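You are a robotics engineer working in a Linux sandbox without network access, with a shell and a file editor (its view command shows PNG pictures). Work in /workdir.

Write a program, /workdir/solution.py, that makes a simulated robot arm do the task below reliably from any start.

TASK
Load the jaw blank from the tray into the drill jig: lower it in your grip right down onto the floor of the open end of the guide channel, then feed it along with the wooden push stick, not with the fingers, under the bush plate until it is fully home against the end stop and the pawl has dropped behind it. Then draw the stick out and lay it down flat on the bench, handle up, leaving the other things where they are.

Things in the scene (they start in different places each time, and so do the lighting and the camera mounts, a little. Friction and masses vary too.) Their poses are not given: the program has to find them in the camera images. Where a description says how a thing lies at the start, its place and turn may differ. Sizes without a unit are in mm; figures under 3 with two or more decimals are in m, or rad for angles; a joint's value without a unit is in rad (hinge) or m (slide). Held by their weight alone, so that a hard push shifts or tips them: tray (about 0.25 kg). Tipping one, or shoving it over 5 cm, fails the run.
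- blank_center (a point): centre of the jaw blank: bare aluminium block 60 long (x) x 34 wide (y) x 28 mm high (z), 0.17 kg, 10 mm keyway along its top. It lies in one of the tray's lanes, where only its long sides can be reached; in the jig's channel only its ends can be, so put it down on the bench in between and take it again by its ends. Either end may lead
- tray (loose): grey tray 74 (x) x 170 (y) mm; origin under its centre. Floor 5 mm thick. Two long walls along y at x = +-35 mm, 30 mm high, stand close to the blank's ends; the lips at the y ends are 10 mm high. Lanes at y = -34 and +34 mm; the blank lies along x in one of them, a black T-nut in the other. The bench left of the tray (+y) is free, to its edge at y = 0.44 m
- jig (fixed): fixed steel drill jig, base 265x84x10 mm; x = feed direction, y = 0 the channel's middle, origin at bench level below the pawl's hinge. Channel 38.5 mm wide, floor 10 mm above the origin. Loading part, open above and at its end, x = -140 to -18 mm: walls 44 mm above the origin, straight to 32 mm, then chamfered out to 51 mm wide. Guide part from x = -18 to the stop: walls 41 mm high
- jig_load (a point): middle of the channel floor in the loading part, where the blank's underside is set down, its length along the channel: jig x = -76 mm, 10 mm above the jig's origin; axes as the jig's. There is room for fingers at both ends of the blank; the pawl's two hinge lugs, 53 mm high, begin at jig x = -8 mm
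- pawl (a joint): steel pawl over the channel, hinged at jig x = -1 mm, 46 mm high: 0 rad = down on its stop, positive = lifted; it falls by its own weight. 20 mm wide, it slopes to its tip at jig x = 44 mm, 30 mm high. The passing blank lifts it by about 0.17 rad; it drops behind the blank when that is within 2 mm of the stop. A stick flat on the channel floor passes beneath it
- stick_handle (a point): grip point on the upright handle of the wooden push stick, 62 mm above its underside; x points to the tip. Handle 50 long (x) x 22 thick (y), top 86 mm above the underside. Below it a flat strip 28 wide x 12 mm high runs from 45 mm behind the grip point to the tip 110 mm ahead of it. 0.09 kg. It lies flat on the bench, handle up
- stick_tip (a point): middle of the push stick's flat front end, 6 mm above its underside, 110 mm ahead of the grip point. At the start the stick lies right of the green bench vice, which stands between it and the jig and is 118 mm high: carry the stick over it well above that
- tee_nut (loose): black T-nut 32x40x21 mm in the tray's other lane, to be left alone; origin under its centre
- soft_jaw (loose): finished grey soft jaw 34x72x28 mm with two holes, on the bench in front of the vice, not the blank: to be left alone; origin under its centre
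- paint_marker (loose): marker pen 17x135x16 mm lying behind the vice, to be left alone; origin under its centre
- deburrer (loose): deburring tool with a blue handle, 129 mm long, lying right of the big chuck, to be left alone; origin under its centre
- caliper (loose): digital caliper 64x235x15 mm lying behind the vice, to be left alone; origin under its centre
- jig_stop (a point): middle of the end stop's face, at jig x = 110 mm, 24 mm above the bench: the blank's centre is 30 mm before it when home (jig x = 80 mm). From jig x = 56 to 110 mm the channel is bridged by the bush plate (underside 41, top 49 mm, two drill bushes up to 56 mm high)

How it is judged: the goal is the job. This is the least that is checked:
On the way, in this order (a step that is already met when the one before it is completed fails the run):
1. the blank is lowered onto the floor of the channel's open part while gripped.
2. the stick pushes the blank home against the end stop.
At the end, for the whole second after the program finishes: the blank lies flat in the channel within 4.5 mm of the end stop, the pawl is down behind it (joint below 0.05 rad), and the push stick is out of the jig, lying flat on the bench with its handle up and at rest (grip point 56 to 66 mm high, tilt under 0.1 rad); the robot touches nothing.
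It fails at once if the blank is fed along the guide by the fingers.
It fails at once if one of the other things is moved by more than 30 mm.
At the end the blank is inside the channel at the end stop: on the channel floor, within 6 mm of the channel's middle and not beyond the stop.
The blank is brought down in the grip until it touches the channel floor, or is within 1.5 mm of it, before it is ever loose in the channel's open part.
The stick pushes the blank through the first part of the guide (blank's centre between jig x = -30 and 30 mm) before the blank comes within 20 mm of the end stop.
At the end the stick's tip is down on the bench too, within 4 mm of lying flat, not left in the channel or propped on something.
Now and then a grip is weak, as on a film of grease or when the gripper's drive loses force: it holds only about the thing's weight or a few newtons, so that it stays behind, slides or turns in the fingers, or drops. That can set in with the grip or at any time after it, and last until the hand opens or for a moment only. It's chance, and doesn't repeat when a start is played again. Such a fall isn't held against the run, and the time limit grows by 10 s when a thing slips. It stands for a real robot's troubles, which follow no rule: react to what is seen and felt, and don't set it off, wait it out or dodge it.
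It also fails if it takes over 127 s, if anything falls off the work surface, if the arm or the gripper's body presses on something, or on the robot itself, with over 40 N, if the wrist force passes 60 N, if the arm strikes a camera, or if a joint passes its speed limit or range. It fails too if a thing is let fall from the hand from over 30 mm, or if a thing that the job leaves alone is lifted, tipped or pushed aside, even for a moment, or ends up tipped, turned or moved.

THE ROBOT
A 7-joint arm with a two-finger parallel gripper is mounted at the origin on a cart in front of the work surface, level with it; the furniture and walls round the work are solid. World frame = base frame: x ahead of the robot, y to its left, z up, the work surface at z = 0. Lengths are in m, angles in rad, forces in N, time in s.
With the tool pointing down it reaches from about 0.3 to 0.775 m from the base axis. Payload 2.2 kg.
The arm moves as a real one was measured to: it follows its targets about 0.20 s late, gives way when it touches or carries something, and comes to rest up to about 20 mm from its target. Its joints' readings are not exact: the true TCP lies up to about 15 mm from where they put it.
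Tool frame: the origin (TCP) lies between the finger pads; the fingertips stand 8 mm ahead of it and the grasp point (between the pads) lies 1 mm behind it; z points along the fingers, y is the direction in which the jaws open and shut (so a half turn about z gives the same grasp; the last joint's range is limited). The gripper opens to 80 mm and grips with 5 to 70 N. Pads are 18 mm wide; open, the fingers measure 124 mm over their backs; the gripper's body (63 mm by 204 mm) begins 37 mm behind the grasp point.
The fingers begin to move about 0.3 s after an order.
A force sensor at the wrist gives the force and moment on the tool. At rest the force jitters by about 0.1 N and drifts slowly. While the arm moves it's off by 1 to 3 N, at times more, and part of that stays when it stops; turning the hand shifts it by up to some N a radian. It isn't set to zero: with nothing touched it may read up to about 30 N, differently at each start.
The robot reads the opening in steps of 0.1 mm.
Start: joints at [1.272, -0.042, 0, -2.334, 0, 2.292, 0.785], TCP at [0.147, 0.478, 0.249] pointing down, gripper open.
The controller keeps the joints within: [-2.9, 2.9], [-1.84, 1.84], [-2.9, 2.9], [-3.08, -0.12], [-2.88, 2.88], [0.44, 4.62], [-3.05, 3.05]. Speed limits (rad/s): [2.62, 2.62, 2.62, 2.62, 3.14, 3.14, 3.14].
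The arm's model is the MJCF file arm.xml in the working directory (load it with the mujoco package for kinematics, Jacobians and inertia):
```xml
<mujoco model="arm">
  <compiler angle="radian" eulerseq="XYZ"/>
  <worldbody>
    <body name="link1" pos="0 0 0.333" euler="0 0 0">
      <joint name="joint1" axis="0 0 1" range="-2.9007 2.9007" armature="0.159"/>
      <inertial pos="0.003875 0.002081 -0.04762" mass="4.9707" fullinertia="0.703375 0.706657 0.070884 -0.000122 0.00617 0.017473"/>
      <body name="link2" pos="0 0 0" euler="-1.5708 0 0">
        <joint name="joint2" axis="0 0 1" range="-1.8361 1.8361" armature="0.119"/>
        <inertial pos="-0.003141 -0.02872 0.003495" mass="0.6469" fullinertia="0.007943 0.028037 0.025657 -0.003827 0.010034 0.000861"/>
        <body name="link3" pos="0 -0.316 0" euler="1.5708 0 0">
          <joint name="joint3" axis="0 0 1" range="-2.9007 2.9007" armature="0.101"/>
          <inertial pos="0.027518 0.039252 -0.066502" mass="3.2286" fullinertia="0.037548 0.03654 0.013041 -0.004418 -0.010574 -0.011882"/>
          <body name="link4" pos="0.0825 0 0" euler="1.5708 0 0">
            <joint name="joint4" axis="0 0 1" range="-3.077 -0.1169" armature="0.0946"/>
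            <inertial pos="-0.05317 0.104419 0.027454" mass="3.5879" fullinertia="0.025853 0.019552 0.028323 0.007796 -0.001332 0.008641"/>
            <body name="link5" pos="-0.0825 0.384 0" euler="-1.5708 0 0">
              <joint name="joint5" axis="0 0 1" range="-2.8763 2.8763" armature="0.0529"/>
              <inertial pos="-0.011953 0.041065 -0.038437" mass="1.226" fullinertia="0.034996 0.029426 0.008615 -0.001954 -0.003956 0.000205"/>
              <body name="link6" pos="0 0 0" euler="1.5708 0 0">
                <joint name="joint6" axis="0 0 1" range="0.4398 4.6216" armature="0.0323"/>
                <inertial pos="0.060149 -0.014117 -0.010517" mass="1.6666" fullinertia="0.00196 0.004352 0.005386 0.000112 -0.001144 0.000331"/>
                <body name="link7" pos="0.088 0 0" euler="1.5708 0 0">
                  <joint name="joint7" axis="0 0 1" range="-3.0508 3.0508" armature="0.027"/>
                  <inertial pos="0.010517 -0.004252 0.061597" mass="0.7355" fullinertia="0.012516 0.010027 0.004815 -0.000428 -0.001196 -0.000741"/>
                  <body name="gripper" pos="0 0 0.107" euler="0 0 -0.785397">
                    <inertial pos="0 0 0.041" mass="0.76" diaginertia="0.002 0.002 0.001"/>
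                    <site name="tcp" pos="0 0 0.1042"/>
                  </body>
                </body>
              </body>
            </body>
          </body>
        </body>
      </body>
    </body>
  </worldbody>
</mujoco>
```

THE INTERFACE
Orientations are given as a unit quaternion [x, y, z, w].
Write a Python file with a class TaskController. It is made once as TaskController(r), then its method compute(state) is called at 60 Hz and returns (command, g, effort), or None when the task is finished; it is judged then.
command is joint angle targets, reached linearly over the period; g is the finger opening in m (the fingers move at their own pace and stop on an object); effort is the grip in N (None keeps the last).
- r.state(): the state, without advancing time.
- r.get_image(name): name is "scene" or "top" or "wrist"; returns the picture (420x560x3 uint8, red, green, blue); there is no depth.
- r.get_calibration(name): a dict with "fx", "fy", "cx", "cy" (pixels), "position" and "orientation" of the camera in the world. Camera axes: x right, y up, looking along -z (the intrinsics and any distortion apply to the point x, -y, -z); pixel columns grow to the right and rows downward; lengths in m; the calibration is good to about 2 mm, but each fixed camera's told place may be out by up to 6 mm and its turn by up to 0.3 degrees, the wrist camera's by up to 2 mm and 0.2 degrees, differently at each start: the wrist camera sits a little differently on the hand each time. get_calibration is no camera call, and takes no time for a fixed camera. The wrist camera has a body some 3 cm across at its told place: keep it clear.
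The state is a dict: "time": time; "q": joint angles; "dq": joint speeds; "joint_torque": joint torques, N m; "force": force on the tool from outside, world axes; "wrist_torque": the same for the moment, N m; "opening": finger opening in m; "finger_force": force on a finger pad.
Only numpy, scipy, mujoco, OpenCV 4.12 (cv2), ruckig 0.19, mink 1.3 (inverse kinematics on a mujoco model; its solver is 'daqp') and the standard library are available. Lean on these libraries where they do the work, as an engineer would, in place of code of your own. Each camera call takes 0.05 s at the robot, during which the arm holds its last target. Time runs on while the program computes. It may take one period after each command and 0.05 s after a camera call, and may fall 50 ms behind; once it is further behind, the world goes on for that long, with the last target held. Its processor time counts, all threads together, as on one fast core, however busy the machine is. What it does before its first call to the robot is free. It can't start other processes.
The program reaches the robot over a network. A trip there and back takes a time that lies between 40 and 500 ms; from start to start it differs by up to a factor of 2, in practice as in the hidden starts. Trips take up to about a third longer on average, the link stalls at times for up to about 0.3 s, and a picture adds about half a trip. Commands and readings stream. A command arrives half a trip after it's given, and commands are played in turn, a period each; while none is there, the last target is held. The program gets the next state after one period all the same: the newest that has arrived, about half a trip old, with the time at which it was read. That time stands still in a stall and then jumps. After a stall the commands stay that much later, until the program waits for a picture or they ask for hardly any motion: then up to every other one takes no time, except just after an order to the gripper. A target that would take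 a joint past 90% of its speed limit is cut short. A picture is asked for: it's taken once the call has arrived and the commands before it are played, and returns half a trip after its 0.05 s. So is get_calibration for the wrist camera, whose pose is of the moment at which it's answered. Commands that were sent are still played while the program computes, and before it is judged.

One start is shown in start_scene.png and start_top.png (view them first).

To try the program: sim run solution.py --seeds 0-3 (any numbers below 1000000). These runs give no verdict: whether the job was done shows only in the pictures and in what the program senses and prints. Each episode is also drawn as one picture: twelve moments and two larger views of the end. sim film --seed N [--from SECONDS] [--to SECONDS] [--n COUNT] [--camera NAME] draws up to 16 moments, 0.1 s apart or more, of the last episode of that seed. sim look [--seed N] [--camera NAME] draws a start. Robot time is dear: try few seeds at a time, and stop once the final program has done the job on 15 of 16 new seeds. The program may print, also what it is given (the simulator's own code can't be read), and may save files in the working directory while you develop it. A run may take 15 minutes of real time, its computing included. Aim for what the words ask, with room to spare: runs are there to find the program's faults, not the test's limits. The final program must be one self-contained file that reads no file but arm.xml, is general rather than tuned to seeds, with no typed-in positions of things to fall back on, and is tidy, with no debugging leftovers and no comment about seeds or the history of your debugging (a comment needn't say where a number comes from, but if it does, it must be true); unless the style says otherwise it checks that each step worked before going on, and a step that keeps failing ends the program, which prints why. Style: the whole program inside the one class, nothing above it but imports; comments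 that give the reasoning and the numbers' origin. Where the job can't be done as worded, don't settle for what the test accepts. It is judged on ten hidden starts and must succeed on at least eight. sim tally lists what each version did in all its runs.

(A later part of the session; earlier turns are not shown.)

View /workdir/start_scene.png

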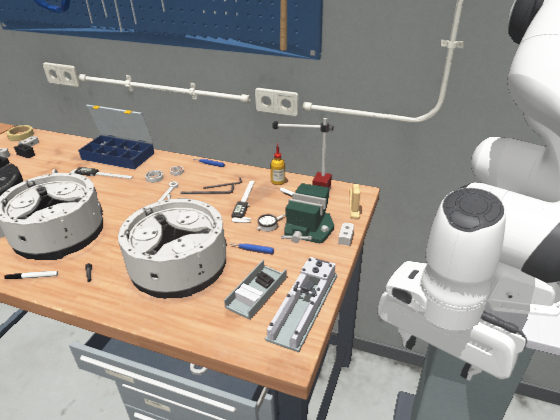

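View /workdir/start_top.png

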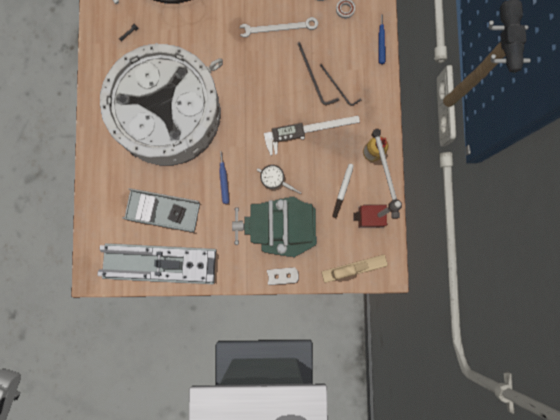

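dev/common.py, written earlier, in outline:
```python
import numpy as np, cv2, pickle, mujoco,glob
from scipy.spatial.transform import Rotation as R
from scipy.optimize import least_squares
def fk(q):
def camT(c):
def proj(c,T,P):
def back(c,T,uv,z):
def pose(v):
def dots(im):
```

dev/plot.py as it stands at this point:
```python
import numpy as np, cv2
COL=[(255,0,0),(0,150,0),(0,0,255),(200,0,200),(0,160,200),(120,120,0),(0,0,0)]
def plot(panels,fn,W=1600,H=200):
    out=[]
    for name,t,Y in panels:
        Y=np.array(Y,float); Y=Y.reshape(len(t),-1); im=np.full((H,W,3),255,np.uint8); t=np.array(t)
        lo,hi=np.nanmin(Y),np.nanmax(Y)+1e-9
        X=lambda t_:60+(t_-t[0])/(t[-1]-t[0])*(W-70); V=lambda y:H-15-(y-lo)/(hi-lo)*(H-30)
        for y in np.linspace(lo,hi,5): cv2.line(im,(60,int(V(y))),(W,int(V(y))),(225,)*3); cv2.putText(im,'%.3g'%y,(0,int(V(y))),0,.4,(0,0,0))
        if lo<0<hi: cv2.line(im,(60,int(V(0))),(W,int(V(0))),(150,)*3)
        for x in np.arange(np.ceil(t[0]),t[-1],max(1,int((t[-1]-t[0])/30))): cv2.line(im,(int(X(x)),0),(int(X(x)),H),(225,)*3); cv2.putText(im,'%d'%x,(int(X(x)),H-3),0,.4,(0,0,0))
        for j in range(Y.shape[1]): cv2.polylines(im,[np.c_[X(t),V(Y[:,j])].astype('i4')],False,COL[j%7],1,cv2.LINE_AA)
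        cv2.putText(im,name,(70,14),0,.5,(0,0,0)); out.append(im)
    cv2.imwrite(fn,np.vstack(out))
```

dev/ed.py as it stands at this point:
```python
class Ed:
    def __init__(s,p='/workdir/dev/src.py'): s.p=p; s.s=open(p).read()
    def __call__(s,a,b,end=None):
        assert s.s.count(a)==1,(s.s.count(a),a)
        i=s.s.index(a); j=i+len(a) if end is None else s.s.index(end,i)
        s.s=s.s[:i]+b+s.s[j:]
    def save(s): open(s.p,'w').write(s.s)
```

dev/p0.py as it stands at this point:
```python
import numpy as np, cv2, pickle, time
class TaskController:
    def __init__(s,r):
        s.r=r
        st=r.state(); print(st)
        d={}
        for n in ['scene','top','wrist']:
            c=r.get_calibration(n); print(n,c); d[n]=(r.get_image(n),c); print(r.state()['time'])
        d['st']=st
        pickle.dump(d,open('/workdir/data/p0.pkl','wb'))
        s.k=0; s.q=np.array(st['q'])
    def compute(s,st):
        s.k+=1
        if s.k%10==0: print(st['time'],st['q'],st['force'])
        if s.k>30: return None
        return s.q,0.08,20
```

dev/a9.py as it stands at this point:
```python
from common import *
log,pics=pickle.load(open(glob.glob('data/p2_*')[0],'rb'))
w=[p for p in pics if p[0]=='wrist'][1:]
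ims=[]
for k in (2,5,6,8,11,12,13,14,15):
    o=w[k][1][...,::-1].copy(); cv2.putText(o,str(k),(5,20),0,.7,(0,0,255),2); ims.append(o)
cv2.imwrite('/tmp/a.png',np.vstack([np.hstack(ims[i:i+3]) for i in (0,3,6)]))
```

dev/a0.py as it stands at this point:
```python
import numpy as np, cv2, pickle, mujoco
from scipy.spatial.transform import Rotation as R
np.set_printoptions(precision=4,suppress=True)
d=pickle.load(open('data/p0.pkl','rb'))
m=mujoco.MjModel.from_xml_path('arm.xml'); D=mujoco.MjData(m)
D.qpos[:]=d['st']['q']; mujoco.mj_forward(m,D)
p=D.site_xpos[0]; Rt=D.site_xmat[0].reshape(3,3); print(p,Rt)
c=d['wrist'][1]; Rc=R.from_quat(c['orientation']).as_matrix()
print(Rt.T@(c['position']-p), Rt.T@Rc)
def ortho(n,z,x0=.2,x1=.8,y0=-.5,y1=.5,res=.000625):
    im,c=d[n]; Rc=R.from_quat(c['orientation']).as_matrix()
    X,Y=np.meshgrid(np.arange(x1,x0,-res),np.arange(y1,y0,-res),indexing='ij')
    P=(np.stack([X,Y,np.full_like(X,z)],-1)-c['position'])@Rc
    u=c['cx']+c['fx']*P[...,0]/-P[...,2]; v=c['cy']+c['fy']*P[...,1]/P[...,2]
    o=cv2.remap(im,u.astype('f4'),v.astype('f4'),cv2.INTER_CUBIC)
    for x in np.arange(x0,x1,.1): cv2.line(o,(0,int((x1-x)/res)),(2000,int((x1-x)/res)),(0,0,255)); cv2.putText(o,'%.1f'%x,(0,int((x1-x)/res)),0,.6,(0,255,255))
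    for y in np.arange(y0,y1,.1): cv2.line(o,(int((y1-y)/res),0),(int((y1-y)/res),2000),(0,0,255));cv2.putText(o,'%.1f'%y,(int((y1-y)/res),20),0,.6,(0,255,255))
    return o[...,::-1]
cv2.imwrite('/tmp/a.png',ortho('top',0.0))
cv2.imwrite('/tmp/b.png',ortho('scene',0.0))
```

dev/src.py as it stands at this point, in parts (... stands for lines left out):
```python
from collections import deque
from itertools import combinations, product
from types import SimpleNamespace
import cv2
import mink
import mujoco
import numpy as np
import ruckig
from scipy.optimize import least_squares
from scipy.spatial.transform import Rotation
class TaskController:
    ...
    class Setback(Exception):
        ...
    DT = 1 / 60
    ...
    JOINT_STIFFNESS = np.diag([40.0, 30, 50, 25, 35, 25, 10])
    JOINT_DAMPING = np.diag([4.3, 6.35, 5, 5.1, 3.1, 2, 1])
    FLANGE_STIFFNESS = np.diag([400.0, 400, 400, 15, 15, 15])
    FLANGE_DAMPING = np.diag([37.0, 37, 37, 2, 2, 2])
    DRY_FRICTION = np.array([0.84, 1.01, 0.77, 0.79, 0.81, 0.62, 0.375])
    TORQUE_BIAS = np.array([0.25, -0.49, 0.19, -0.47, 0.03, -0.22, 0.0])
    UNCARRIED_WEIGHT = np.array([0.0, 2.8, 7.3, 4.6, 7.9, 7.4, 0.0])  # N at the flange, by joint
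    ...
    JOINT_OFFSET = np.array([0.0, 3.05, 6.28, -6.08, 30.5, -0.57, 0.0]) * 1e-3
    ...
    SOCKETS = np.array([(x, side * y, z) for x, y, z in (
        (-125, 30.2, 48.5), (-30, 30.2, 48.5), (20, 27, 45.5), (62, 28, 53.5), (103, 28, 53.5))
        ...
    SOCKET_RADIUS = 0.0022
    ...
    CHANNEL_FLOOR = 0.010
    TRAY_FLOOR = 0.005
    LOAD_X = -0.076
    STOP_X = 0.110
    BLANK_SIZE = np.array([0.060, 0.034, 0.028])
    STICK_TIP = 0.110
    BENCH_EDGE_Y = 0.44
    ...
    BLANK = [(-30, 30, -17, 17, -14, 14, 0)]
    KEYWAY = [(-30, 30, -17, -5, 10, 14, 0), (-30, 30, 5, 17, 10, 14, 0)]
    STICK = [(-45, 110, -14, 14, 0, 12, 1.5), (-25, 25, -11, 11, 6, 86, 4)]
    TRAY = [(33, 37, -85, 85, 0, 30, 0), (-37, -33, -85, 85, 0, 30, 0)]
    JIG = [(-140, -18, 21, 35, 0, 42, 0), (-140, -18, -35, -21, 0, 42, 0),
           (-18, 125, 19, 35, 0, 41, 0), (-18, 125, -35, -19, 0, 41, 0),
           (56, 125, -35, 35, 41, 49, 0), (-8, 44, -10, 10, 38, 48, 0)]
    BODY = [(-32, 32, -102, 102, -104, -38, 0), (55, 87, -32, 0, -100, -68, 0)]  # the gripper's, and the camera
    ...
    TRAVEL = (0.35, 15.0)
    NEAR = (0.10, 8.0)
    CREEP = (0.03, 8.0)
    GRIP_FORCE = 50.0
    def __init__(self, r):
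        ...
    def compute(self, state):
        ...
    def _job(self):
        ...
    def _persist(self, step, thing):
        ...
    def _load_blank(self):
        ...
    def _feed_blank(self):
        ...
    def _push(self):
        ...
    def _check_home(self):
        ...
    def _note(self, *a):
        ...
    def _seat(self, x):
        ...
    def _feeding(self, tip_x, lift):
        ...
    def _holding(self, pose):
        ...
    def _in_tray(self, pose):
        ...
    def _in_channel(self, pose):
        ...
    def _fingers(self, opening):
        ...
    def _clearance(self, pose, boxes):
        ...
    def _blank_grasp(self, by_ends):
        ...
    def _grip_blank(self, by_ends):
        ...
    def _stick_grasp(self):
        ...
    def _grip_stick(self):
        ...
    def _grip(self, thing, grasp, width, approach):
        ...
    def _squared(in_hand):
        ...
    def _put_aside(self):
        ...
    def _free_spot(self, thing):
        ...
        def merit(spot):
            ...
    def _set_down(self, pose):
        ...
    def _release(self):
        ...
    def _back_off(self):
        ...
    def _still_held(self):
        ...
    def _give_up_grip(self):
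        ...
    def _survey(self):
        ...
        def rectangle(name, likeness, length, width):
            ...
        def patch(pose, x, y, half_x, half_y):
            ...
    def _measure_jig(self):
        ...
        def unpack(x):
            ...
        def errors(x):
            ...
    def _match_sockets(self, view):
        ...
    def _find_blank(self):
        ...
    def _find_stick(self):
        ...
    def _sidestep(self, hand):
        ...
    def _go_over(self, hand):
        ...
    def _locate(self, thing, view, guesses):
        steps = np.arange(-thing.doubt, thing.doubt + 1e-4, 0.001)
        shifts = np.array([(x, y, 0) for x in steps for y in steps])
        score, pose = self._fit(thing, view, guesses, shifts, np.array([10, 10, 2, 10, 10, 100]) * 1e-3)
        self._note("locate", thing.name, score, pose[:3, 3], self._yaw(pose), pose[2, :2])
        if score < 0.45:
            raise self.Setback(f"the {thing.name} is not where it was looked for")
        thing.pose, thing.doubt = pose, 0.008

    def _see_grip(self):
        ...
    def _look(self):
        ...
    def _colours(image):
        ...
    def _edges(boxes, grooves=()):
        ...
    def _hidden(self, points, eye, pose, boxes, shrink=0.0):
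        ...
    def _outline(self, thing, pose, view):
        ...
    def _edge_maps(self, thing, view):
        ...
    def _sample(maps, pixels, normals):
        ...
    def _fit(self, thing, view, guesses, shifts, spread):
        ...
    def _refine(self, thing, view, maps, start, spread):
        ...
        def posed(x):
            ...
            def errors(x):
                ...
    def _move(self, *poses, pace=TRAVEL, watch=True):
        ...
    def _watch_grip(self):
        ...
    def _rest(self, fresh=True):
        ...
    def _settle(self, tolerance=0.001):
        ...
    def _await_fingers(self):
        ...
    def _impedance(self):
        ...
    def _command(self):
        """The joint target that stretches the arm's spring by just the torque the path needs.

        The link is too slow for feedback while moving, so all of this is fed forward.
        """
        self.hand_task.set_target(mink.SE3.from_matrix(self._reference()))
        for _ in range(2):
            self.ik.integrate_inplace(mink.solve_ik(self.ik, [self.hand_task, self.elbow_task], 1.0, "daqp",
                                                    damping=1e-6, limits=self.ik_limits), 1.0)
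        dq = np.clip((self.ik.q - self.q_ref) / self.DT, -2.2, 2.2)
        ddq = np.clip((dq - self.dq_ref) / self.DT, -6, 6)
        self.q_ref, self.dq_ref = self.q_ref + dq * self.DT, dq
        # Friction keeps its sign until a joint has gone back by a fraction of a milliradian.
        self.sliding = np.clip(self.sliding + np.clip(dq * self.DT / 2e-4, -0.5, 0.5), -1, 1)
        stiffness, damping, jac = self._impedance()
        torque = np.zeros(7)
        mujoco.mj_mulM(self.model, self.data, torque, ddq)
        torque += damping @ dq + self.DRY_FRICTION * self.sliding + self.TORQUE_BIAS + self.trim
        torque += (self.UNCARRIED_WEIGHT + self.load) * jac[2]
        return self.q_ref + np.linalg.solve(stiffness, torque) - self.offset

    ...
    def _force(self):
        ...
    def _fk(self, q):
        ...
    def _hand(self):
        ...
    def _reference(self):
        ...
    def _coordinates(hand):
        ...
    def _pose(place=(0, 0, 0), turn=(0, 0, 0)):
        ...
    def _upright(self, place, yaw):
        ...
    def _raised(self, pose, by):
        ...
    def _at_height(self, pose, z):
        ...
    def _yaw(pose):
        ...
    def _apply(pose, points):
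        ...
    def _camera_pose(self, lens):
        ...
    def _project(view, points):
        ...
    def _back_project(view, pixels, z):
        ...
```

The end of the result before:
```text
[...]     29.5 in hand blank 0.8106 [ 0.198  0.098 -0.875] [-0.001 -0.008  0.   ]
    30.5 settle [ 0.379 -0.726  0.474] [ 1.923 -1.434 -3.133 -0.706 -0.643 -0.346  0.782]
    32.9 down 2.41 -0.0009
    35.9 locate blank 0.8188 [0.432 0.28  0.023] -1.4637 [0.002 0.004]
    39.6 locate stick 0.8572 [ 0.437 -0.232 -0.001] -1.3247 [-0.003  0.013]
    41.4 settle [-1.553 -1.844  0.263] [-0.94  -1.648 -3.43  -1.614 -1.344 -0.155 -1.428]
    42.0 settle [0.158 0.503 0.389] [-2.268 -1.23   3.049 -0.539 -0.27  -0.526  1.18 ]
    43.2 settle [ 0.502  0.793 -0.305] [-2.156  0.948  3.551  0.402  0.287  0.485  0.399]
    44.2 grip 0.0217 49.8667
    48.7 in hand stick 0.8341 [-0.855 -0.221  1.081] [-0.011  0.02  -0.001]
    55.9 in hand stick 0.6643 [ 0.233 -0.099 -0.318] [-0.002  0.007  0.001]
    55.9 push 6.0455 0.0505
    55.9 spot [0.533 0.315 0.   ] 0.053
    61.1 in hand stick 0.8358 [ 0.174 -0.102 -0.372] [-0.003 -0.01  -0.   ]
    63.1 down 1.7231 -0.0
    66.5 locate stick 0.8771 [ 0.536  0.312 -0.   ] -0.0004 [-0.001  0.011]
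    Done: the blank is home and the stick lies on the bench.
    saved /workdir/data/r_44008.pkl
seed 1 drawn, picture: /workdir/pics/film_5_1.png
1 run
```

```bash
cd /workdir; cat > dev/show.py <<'E'
import sys; sys.path.insert(0,'/workdir/dev')
from common import *
import src
from plot import plot
d0=pickle.load(open('/workdir/data/p0.pkl','rb'))
class Rr:
    def state(s): return d0['st']
    def get_calibration(s,n): return d0[n][1]
C=src.TaskController(Rr())
def overlay(f,pose=None):
    C.jig,C.tray=f['jig'],f['tray']; th=getattr(C,f['name']); o=np.ascontiguousarray(f['view'].image[...,::-1])
    _,px,_=C._outline(th,f['out'][1] if pose is None else pose,f['view'])
    for p in px: cv2.circle(o,tuple(map(int,np.rint(p))),1,(255,0,0) if f['name']=='stick' else (0,0,255),-1)
    cv2.putText(o,'%.1fs %s %.2f cpu %.2f'%(f['t'],f['name'],f['out'][0],f['cpu']),(5,20),0,.6,(255,255,0),2); return o
def sheet(ims,fn,n=3):
    ims=list(ims)+[np.zeros_like(ims[0])]*(-len(ims)%n); cv2.imwrite(fn,np.vstack([np.hstack(ims[i:i+n]) for i in range(0,len(ims),n)]))
if __name__=='__main__':
    d=pickle.load(open(sys.argv[1],'rb'))
    sheet([overlay(f) for f in d['fits']]+[d['views'][-1].image[...,::-1]],'/tmp/a.png')
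    log=d['log']; t=np.array([l[0]['time'] for l in log])
    if len(sys.argv)>2: log=[l for l in log if float(sys.argv[2])<l[0]['time']<float(sys.argv[3])]; t=np.array([l[0]['time'] for l in log])
    P=np.array([fk(l[0]['q']+d['offset'])[:3,3] for l in log]); Rf=np.array([fk(l[3])[:3,3] for l in log])
    from scipy.spatial import cKDTree
    dense=np.concatenate([Rf[:-1]+a*np.diff(Rf,axis=0) for a in np.arange(0,1,.1)]); e=P-dense[cKDTree(dense).query(P)[1]]
    plot([('P',t,P),('z',t,np.c_[P[:,2],Rf[:,2]]),('path err mm',t,np.clip(e*1e3,-8,8)),('F',t,[l[0]['force']-log[0][0]['force'] for l in log]),('M',t,[l[0]['wrist_torque']-log[0][0]['wrist_torque'] for l in log]),('open',t,[(l[0]['opening'],l[2]) for l in log]),('ff',t,[l[0]['finger_force'] for l in log])],'/tmp/b.png')
E
python dev/show.py data/r_44008.pkl
```

View /workdir/pics/film_5_1.png

View /tmp/a.png

View /tmp/b.png

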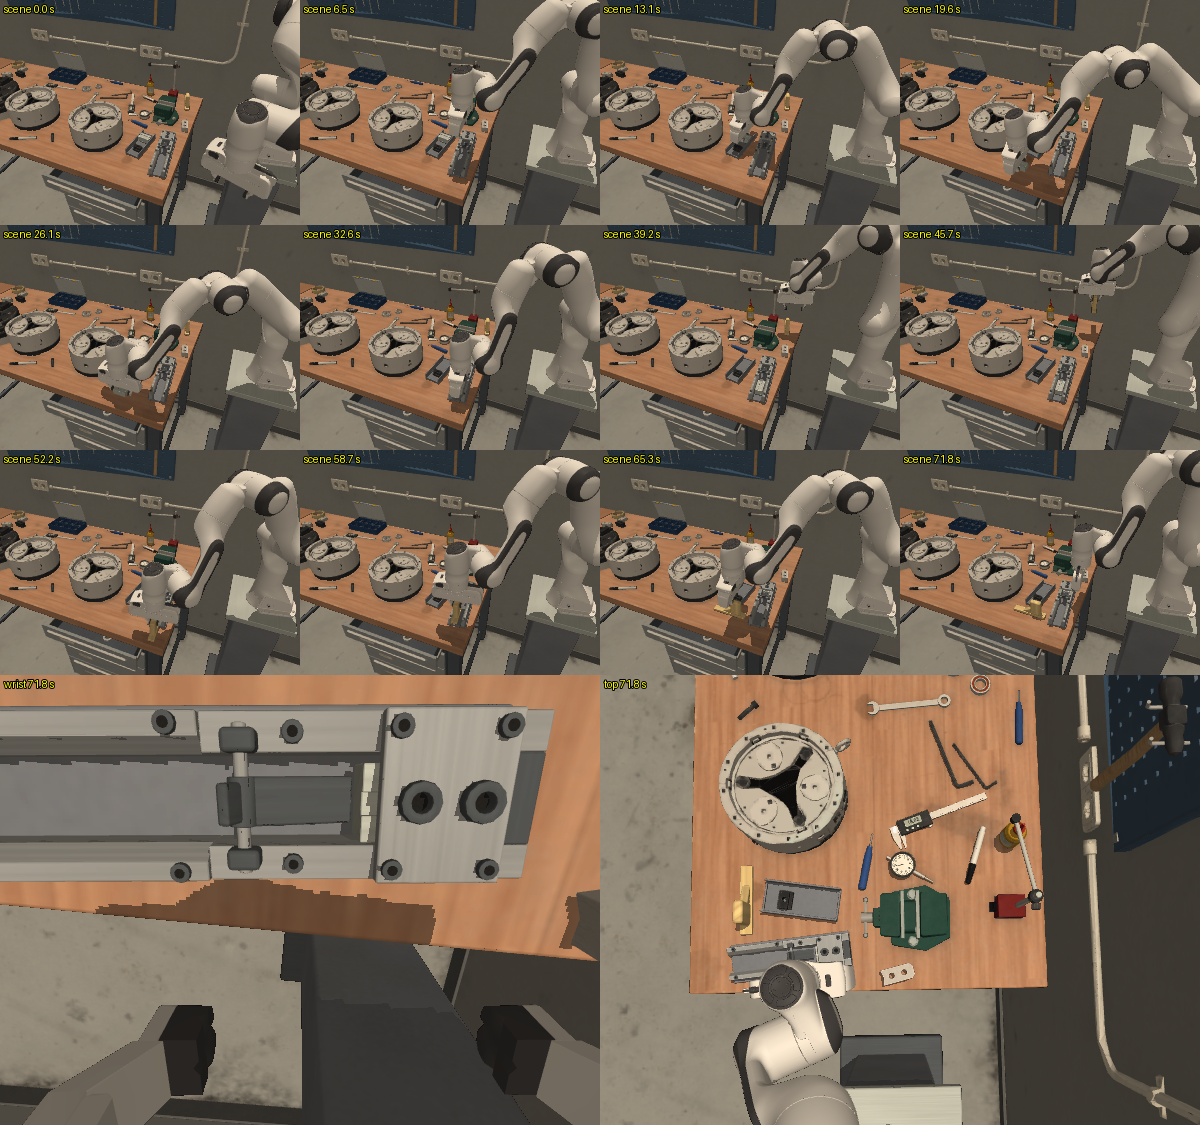

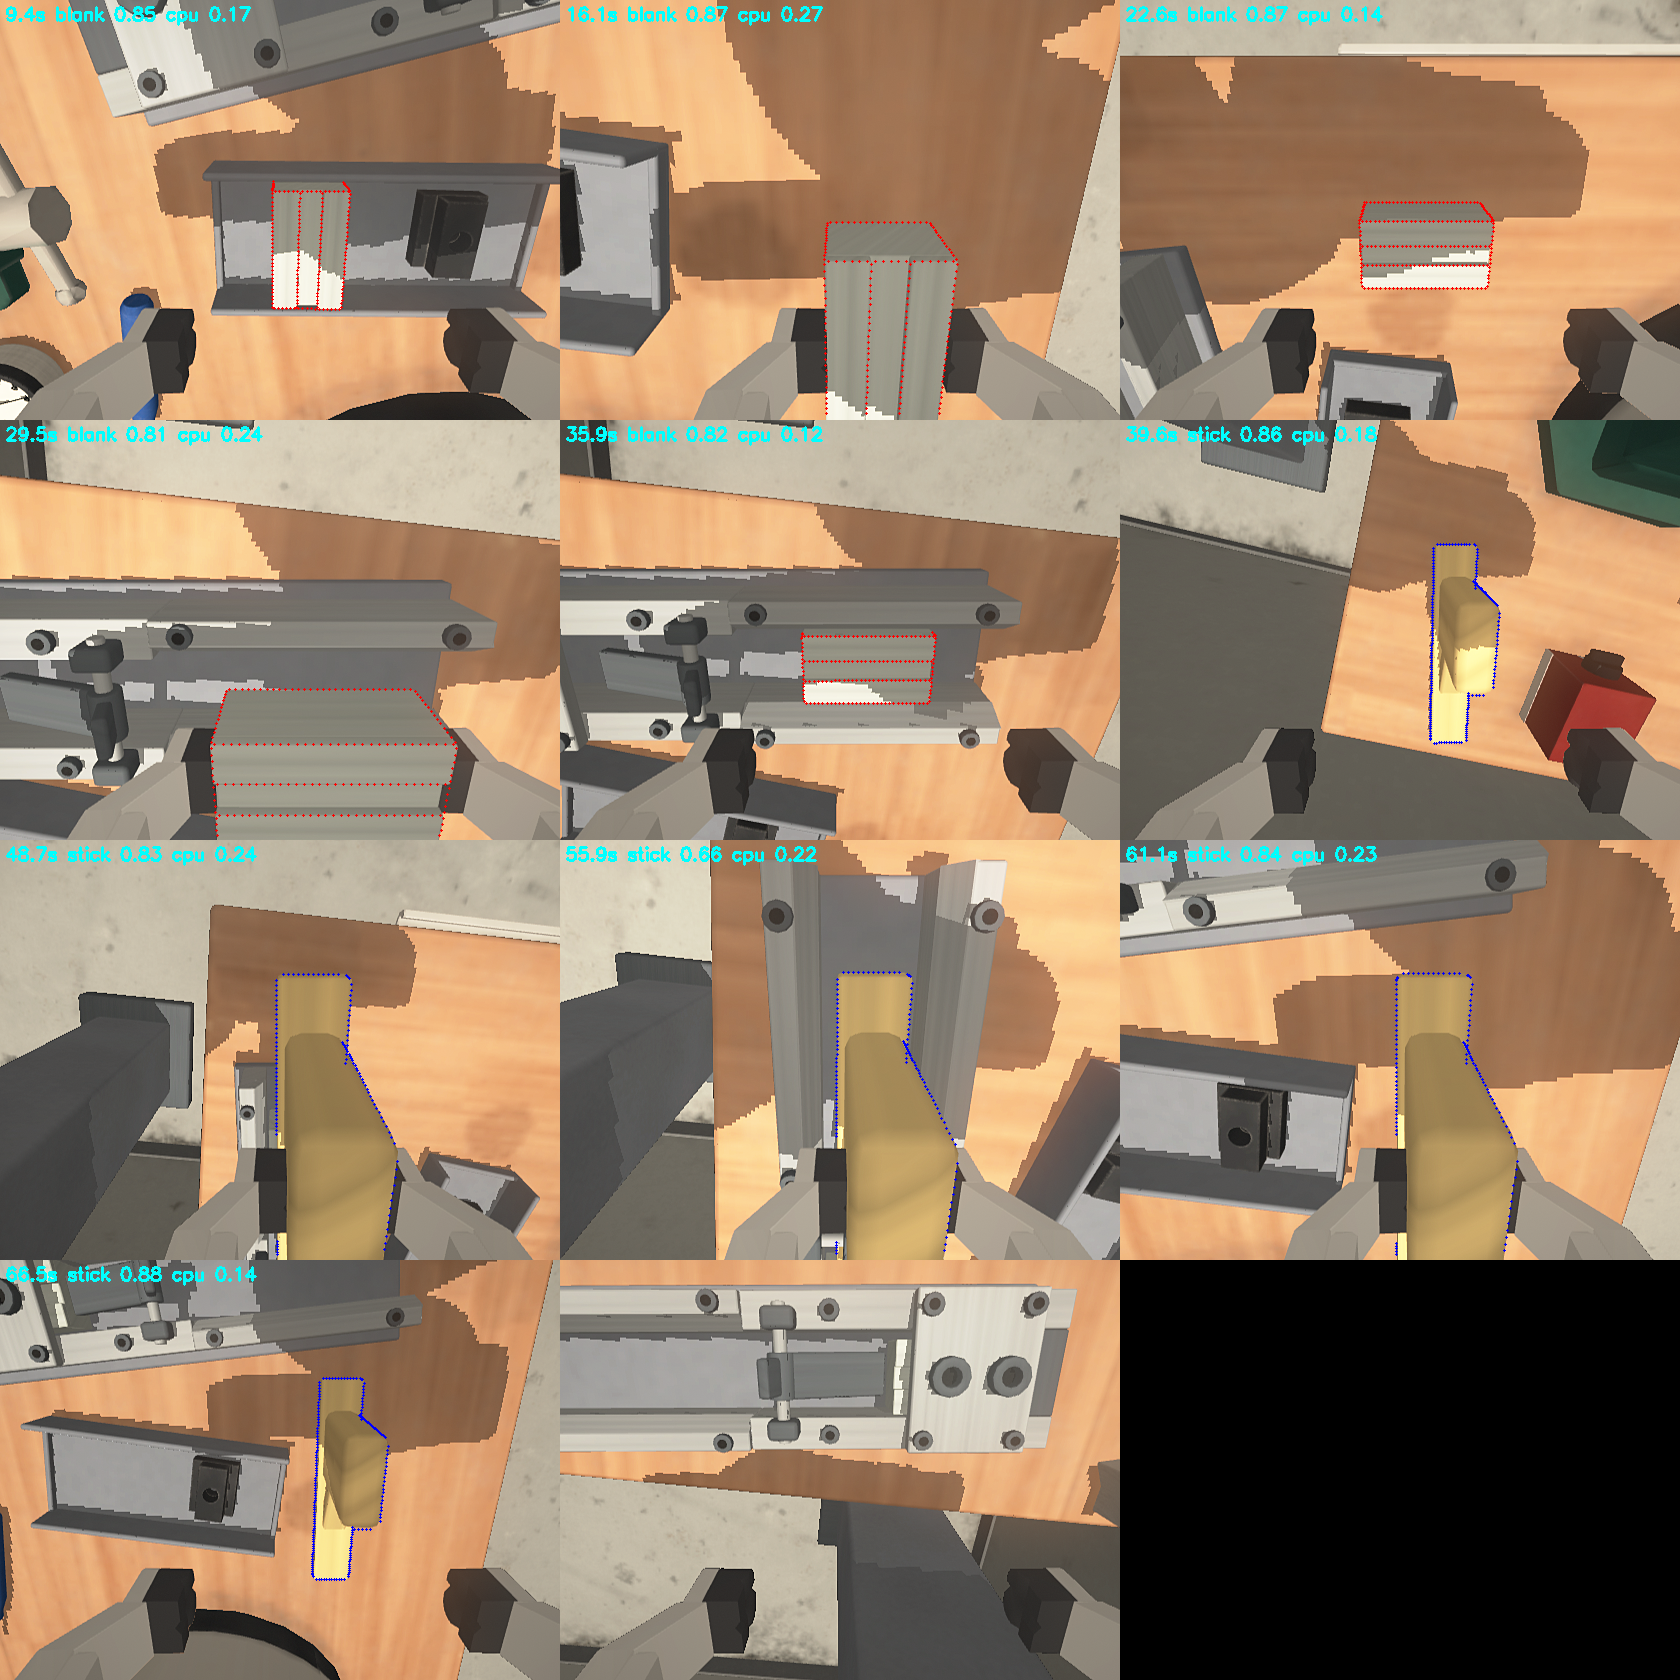

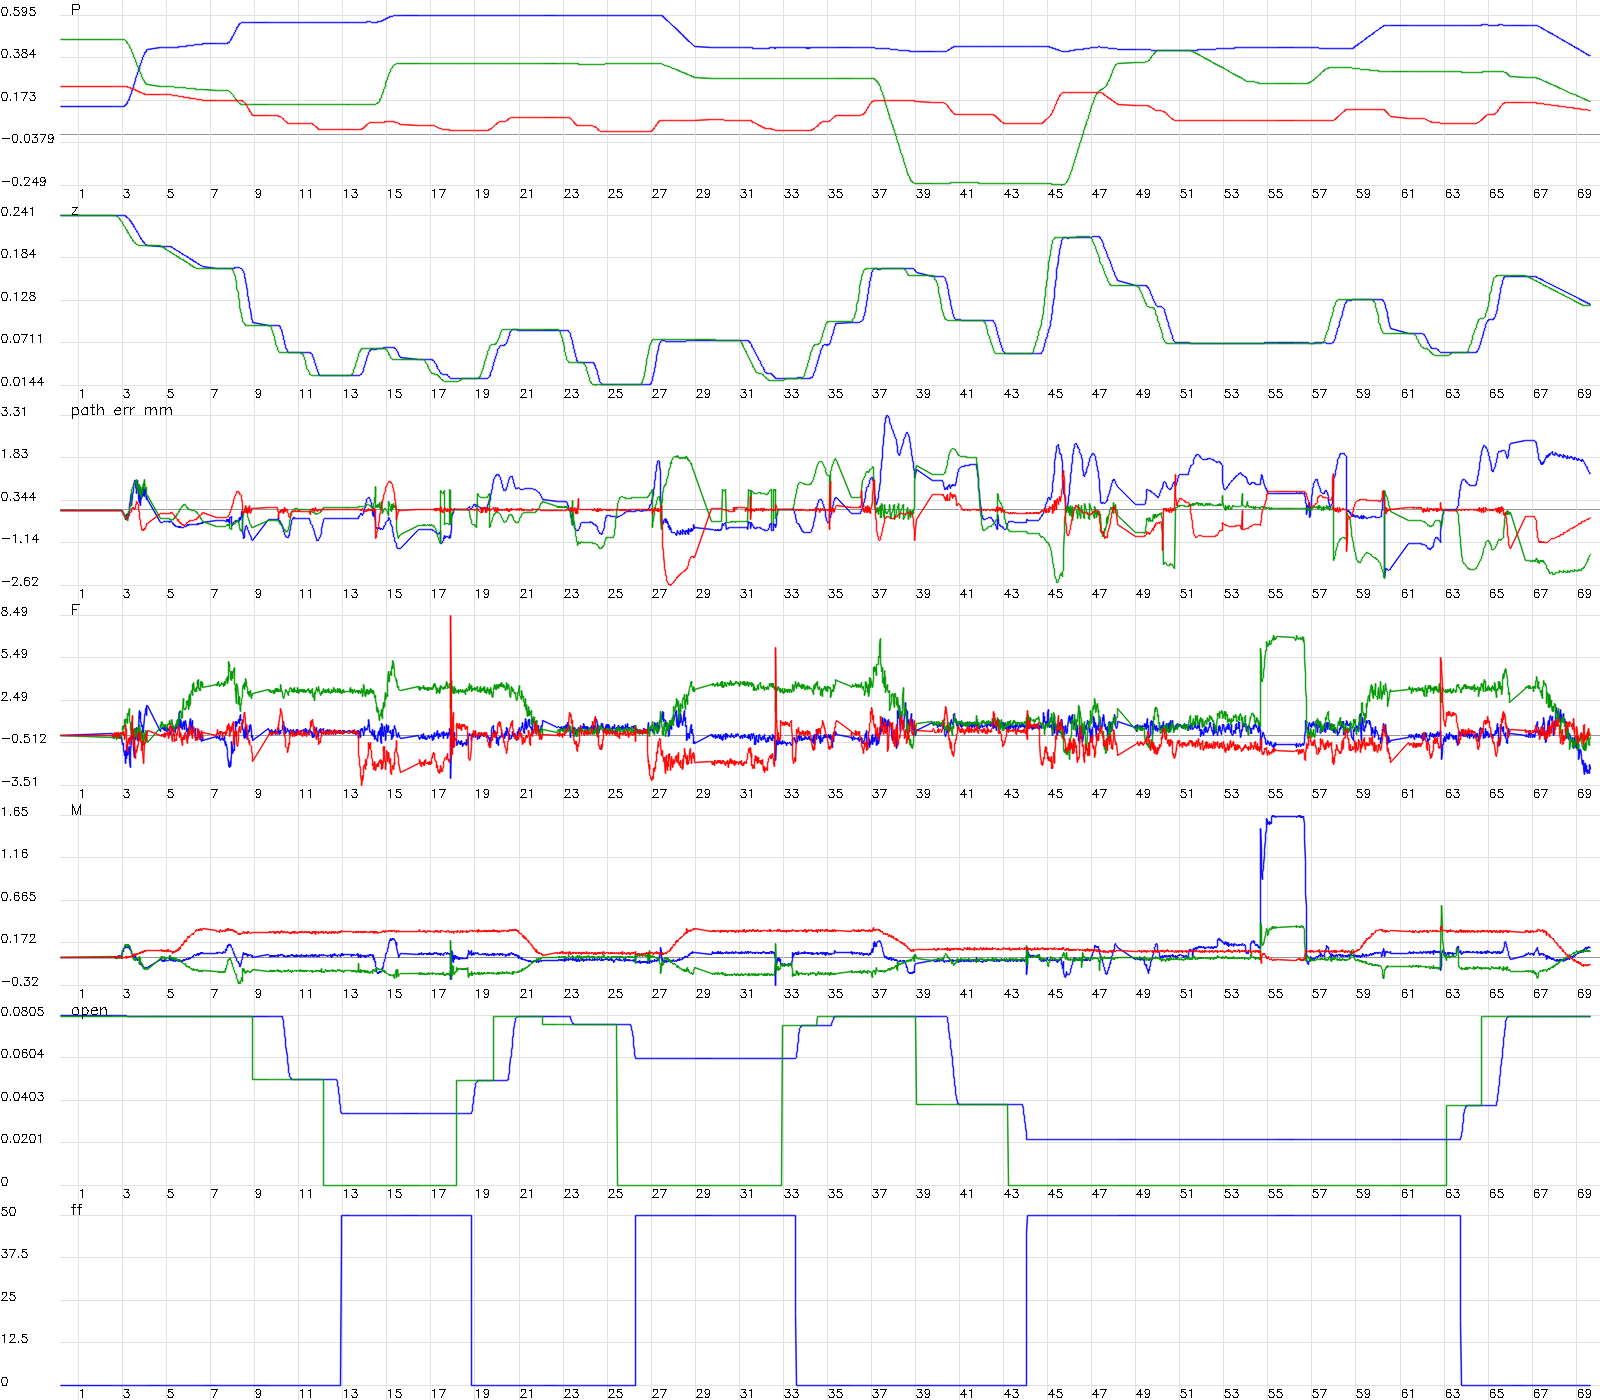

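```bash
cd /workdir/dev; python - <<'E'
from ed import Ed
rep=Ed()
rep("        stiffness, damping, jac = self._impedance()\n        torque","        # A trim holds only where it was found: it fades over a third of a radian of travel.\n        self.trim *= 1 - 3 * np.abs(dq).max() * self.DT\n        stiffness, damping, jac = self._impedance()\n        torque")
rep("np.array([10, 10, 2, 10, 10, 100]) * 1e-3","np.array([10, 10, 1, 1, 1, 100]) * 1e-3")
rep.save()
E
cd ..; sim run dev/run.py --seeds 2-5
```

```text
seed 2: ran (68.67 s, 3.96 s of it while the program computed)
  peaks (forces smoothed over 0.04 s; joint_speed as a share of its limit): {'wrist_N': 7.22, 'joint_speed': 0.51}
  printed:
    0.1 jig 0.8739
    6.3 jig 0.0358 [10, 10] [  0.493  -5.223 -11.33    0.761  -0.596  -1.116  -0.221  -1.621  -0.506  -0.002   0.202  -0.039  -0.212  -0.224  -0.306  -0.008]
    8.4 locate blank 0.8524 [0.572 0.295 0.018] 3.1031 [-0.    -0.001]
    9.9 settle [ 0.343  0.487 -0.361] [-0.695  1.831  1.142  2.095 -0.936  0.235  0.483]
    11.0 settle [ 0.37   0.443 -0.503] [-0.802  2.257  1.142  2.625 -0.939 -0.207  0.408]
    11.8 grip 0.0338 49.9953
    11.8 spot [0.641 0.395 0.014] 0.0294
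    14.2 in hand blank 0.9063 [-0.391 -0.104 -0.61 ] [ 0.002 -0.015  0.001]
    16.3 down 3.115 0.001
    20.4 locate blank 0.9582 [0.641 0.393 0.013] -3.1394 [0. 0.]
    21.7 settle [0.405 1.21  0.08 ] [ 0.201  2.849  1.143  5.265 -0.491 -1.099  1.264]
    22.8 settle [ 0.031  1.017 -0.675] [ 0.252  3.423  1.142  4.489 -0.553 -0.623  1.41 ]
    23.2 settle [ 0.533 -0.046 -0.052] [ 0.422  1.522 -1.047  2.647  0.369 -0.622 -0.557]
    24.1 grip 0.0597 49.9976
    26.8 in hand blank 0.746 [ 0.024  0.095 -0.898] [-0.002 -0.012  0.001]
    27.8 settle [0.828 0.476 0.586] [ 2.678  0.153 -2.5    2.194 -0.057 -0.661  0.789]
    28.3 settle [-0.098  0.407  0.074] [-2.22   0.061  2.667  0.329 -0.054 -0.071  0.824]
    30.9 down 2.3385 -0.0006
    33.6 locate blank 0.8067 [0.446 0.292 0.023] -1.6721 [0. 0.]
    37.1 locate stick 0.8952 [ 0.41  -0.228 -0.002] -1.6388 [-0.     0.005]
    38.8 settle [0.796 0.308 0.061] [-10.41    0.909  10.95    1.583  -0.457  -0.317   0.366]
    40.0 settle [ 0.985  0.87  -0.375] [-9.825  1.878 10.95   1.624 -0.306  0.377  0.438]
    40.6 settle [-0.911 -1.81   0.045] [ 6.38  -0.079 -9.43   0.16  -0.276 -0.225 -1.496]
    41.2 settle [0.051 0.205 0.081] [ 0.336 -0.319  0.085 -0.164 -0.19  -0.239  0.965]
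    42.0 grip 0.0217 49.9977
    46.5 in hand stick 0.8677 [-1.233 -0.086  1.425] [-0.002  0.084 -0.001]
    53.5 in hand stick 0.8698 [ 0.357 -0.182 -0.476] [-0.001  0.006  0.003]
    53.5 push 4.6189 0.0508
    53.5 spot [0.541 0.385 0.   ] 0.0488
    58.4 in hand stick 0.8677 [ 0.263 -0.062 -0.149] [-0.001 -0.011 -0.   ]
    60.5 down 2.0907 -0.0003
    63.6 locate stick 0.8885 [ 0.542  0.383 -0.001] -0.0005 [-0.     0.005]
    Done: the blank is home and the stick lies on the bench.
    saved /workdir/data/r_43807.pkl
seed 3: ran (72.03 s, 4.32 s of it while the program computed)
  peaks (forces smoothed over 0.04 s; joint_speed as a share of its limit): {'wrist_N': 7.28, 'joint_speed': 0.54}
  printed:
    0.2 jig 0.8845
    7.1 jig 0.0918 [10, 9] [ -6.616   1.534 -13.1     0.668   0.534   0.302  -0.271   0.691   0.17   -0.005   0.096   0.014  -0.103   0.021  -0.079   0.003]
    9.4 locate blank 0.7769 [0.583 0.212 0.018] 3.0111 [-0.    -0.001]
    11.0 settle [ 0.394  0.278 -0.34 ] [-1.496  1.693  1.643  1.93  -1.001  0.004  0.331]
    12.0 settle [ 0.7    0.319 -0.268] [-1.642  2.045  1.648  2.853 -1.055 -0.11   0.231]
    13.0 grip 0.0338 49.9998
    13.0 spot [0.609 0.375 0.014] 0.0482
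    15.9 in hand blank 0.7662 [-0.264 -0.082 -0.709] [-0.    -0.015  0.001]
    18.0 down 2.4483 0.001
    22.4 locate blank 0.8128 [0.61  0.373 0.014] -3.1413 [-0.  0.]
    23.7 settle [ 0.097  1.145 -0.48 ] [-0.178  2.679  1.644  3.427 -0.609 -0.024  1.357]
    24.8 settle [ 0.206  1.199 -0.393] [-0.19   2.89   1.643  4.169 -0.666 -0.471  1.662]
    25.4 settle [ 0.39  -0.176 -0.264] [ 1.267  1.298 -1.926  1.736  0.578 -0.472 -0.719]
    26.4 grip 0.0597 49.9973
    29.4 in hand blank 0.6962 [0.143 0.013 2.032] [ 0.    -0.019 -0.001]
    30.4 settle [0.457 0.067 0.66 ] [ 3.258 -0.897 -3.267  0.9    0.063 -1.272  0.528]
    32.9 down 2.2721 -0.0001
    35.9 locate blank 0.7029 [0.445 0.286 0.023] -1.5536 [0. 0.]
    39.5 locate stick 0.6279 [ 0.439 -0.235  0.001] -1.6817 [0.    0.001]
    41.3 settle [-0.096 -1.504  0.156] [ 0.554  0.582 -3.265  1.027 -2.745  1.073 -0.334]
    42.5 settle [-0.062 -1.594 -0.487] [ 0.158  2.409 -3.269  1.776 -3.233  2.265  0.227]
    43.2 settle [0.408 0.55  0.178] [ 0.441 -0.276  1.051  0.378  0.5   -0.993 -0.362]
    44.2 grip 0.0217 49.9249
    48.7 in hand stick 0.721 [-1.873  0.256  4.088] [-0.001  0.039  0.005]
    55.9 in hand stick 0.8058 [-0.086 -0.144 -0.56 ] [0.    0.01  0.002]
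    55.9 push 4.1163 0.0508
    55.9 spot [0.549 0.305 0.   ] 0.0526
    61.1 in hand stick 0.6997 [ 0.286  0.073 -0.521] [-0.002 -0.008 -0.004]
    63.1 down 2.5229 0.0002
    66.8 locate stick 0.7455 [ 0.549  0.303 -0.001] -0.0087 [-0.     0.002]
    Done: the blank is home and the stick lies on the bench.
    saved /workdir/data/r_44755.pkl
seed 4: ran (75.2 s, 4.18 s of it while the program computed)
  peaks (forces smoothed over 0.04 s; joint_speed as a share of its limit): {'wrist_N': 7.57, 'joint_speed': 0.51}
  printed:
    0.2 jig 0.8655
    7.5 jig 0.0585 [10, 10] [ -0.827   5.298 -11.604   0.317   1.386  -1.824  -0.184   0.491   0.148   0.004  -0.021   0.042  -0.013   0.183  -0.156   0.003]
    9.8 locate blank 0.894 [0.552 0.181 0.018] -3.1043 [-0.  0.]
    11.5 settle [ 0.588 -0.172 -0.334] [ 0.08   1.702 -0.573  1.851 -1.076  0.218  0.929]
    12.5 settle [ 0.583 -0.308 -0.317] [-0.149  1.546 -0.575  1.694 -1.053  0.284  0.183]
    13.5 grip 0.0338 49.989
    13.5 spot [0.609 0.375 0.014] 0.0482
    16.5 in hand blank 0.8922 [-0.096 -0.495  1.744] [ 0.002 -0.016 -0.   ]
    18.5 down 1.4998 0.001
    19.3 down 3.7504 0.0008
    23.8 locate blank 0.9171 [0.61  0.375 0.014] -3.1403 [0. 0.]
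    25.2 settle [ 0.3    0.726 -0.5  ] [ 1.204  2.68  -0.573  3.442 -0.099 -0.234  1.113]
    26.3 settle [ 0.493  0.923 -0.306] [ 1.309  2.91  -0.569  4.432 -0.194 -0.467  1.489]
    26.8 settle [ 0.319  0.815 -0.44 ] [ 1.309  2.771 -0.573  3.863 -0.193 -0.473  1.492]
    27.8 grip 0.0597 49.9985
    30.8 in hand blank 0.7851 [ 0.129 -0.429 -0.773] [-0.001 -0.011  0.001]
    31.8 settle [ 0.303  0.79  -0.262] [ 1.349  2.003 -0.426  2.523  0.039 -0.382  1.008]
    34.3 down 1.4031 -0.0002
    35.1 down 4.2773 -0.0003
    38.2 locate blank 0.8761 [0.439 0.309 0.023] -1.6685 [0. 0.]
    42.0 locate stick 0.8058 [ 0.425 -0.23  -0.004] -1.5228 [-0.     0.001]
    43.9 settle [-0.06  -1.017  0.001] [-3.221  0.827  1.222  1.266 -0.995 -0.178 -0.749]
    45.1 settle [ 0.195 -0.787 -0.533] [-2.667  2.436  1.22   1.969 -0.96   0.718 -0.516]
    46.1 grip 0.0217 49.9803
    50.8 in hand stick 0.8588 [-0.624 -0.578 -1.775] [-0.002  0.027  0.005]
    58.1 in hand stick 0.8466 [ 0.331 -0.11  -0.204] [-0.002  0.001  0.001]
    58.1 push 4.4818 0.0502
    58.1 spot [0.549 0.335 0.   ] 0.0518
    63.5 in hand stick 0.8364 [ 0.045 -0.023  0.081] [-0.001 -0.005  0.   ]
    65.5 down 0.8185 -0.0008
    66.3 down 5.0677 -0.0012
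    69.8 locate stick 0.8904 [ 0.55   0.335 -0.001] 0.0028 [-0.     0.005]
    Done: the blank is home and the stick lies on the bench.
    saved /workdir/data/r_43067.pkl
seed 5: ran (98.26 s, 5.28 s of it while the program computed)
  peaks (forces smoothed over 0.04 s; joint_speed as a share of its limit): {'wrist_N': 8.77, 'joint_speed': 0.51}
  printed:
    0.1 jig 0.9112
    6.8 jig 0.0364 [10, 10] [ 0.485  1.097 -5.287 -0.054  1.774 -0.928 -1.569 -0.09   0.007  0.002  0.004  0.01   0.003 -0.046 -0.151  0.004]
    9.0 locate blank 0.9124 [0.572 0.201 0.018] 2.9064 [-0. -0.]
    10.6 settle [ 0.395  0.264 -0.347] [-2.158  1.67   2.216  1.801 -1.034  0.184  0.128]
    11.6 settle [ 0.37   0.176 -0.511] [-2.329  2.005  2.214  2.036 -1.123 -0.008  0.15 ]
    12.6 grip 0.0338 49.9996
    12.6 spot [0.535 0.375 0.014] 0.0513
    15.5 in hand blank 0.8926 [-0.043 -0.523 -1.26 ] [ 0.002 -0.018  0.004]
    17.6 down 3.0808 0.0008
    21.9 locate blank 0.8918 [0.535 0.374 0.013] -3.1378 [0. 0.]
    23.1 settle [ 0.17   1.32  -0.248] [-0.668  2.349  2.137  3.375 -0.553 -0.105  1.423]
    24.1 settle [-0.097  1.097 -0.562] [-0.752  2.392  2.137  2.656 -0.441  0.106  0.678]
    24.7 settle [ 0.632 -0.158 -0.082] [ 1.635  0.974 -2.288  1.489  0.343  0.103 -0.235]
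    25.7 grip 0.0597 49.9981
    28.5 in hand blank 0.7557 [ 0.466 -0.386 -0.957] [-0.001 -0.007  0.001]
    29.5 settle [0.895 0.447 0.419] [ 3.474  0.582 -3.255  2.44  -0.059 -0.675  0.794]
    30.1 settle [-0.154  0.276  0.039] [-3.297 -0.111  3.528 -0.113 -0.389  0.191  0.854]
    32.5 down 2.7524 -0.0003
    35.3 locate blank 0.8812 [0.427 0.257 0.023] -1.6247 [0. 0.]
    38.8 locate stick 0.7517 [ 0.421 -0.157 -0.003] -1.3014 [0.    0.001]
    40.5 settle [ 0.648  0.794 -0.281] [-10.65    1.338  11.923   0.731   0.707   0.822   1.462]
    41.7 settle [ 0.586  0.977 -0.669] [-10.765   2.148  11.924   0.595   0.636   1.738   1.051]
    42.4 settle [-0.607 -1.54   0.167] [ 7.088 -0.304 -9.74   0.595  0.08  -1.668 -2.069]
    43.0 settle [0.093 0.239 0.136] [ 0.316 -0.424  0.214 -0.211  0.019 -0.01   0.784]
    44.0 grip 0.0217 49.9503
    48.1 in hand stick 0.6361 [-1.404  0.437  2.982] [-0.     0.011 -0.001]
    55.1 in hand stick 0.2513 [-3.007  1.295  3.186] [ 0.001 -0.08   0.001]
    55 s: the stick is not seen in the fingers
    56.2 spot [0.535 0.295 0.   ] 0.0534
    61.0 in hand stick 0.7889 [ 0.909 -0.629 -2.329] [-0.004 -0.002 -0.002]
    63.0 down 0.4084 -0.0023
    63.8 down 3.632 -0.0027
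    67.4 locate stick 0.6736 [ 0.537  0.294 -0.001] 0.0098 [0.    0.001]
    69.0 settle [ 0.205  0.868 -0.133] [-3.813  1.545  4.762  2.161 -1.26  -0.254  0.704]
    70.3 settle [ 0.189  0.829 -0.437] [-3.994  2.107  4.77   2.329 -1.346  0.036  0.524]
    71.2 grip 0.0217 49.6629
    75.4 in hand stick 0.6237 [-1.934  0.393  3.381] [-0.004  0.037  0.006]
    82.5 in hand stick 0.7006 [ 0.104 -0.358 -0.815] [-0.004  0.011  0.003]
    82.5 push 5.5876 0.0504
    87.7 in hand stick 0.7454 [ 0.588 -0.318 -1.055] [-0.006 -0.019 -0.   ]
    89.7 down 1.587 -0.0017
    93.0 locate stick 0.6721 [ 0.536  0.293 -0.001] 0.0088 [-0.     0.002]
    Done: the blank is home and the stick lies on the bench.
    saved /workdir/data/r_42269.pkl
seed 2 drawn, picture: /workdir/pics/film_9_2.png
seed 3 drawn, picture: /workdir/pics/film_9_3.png
seed 4 drawn, picture: /workdir/pics/film_9_4.png
seed 5 drawn, picture: /workdir/pics/film_9_5.png
4 run
```

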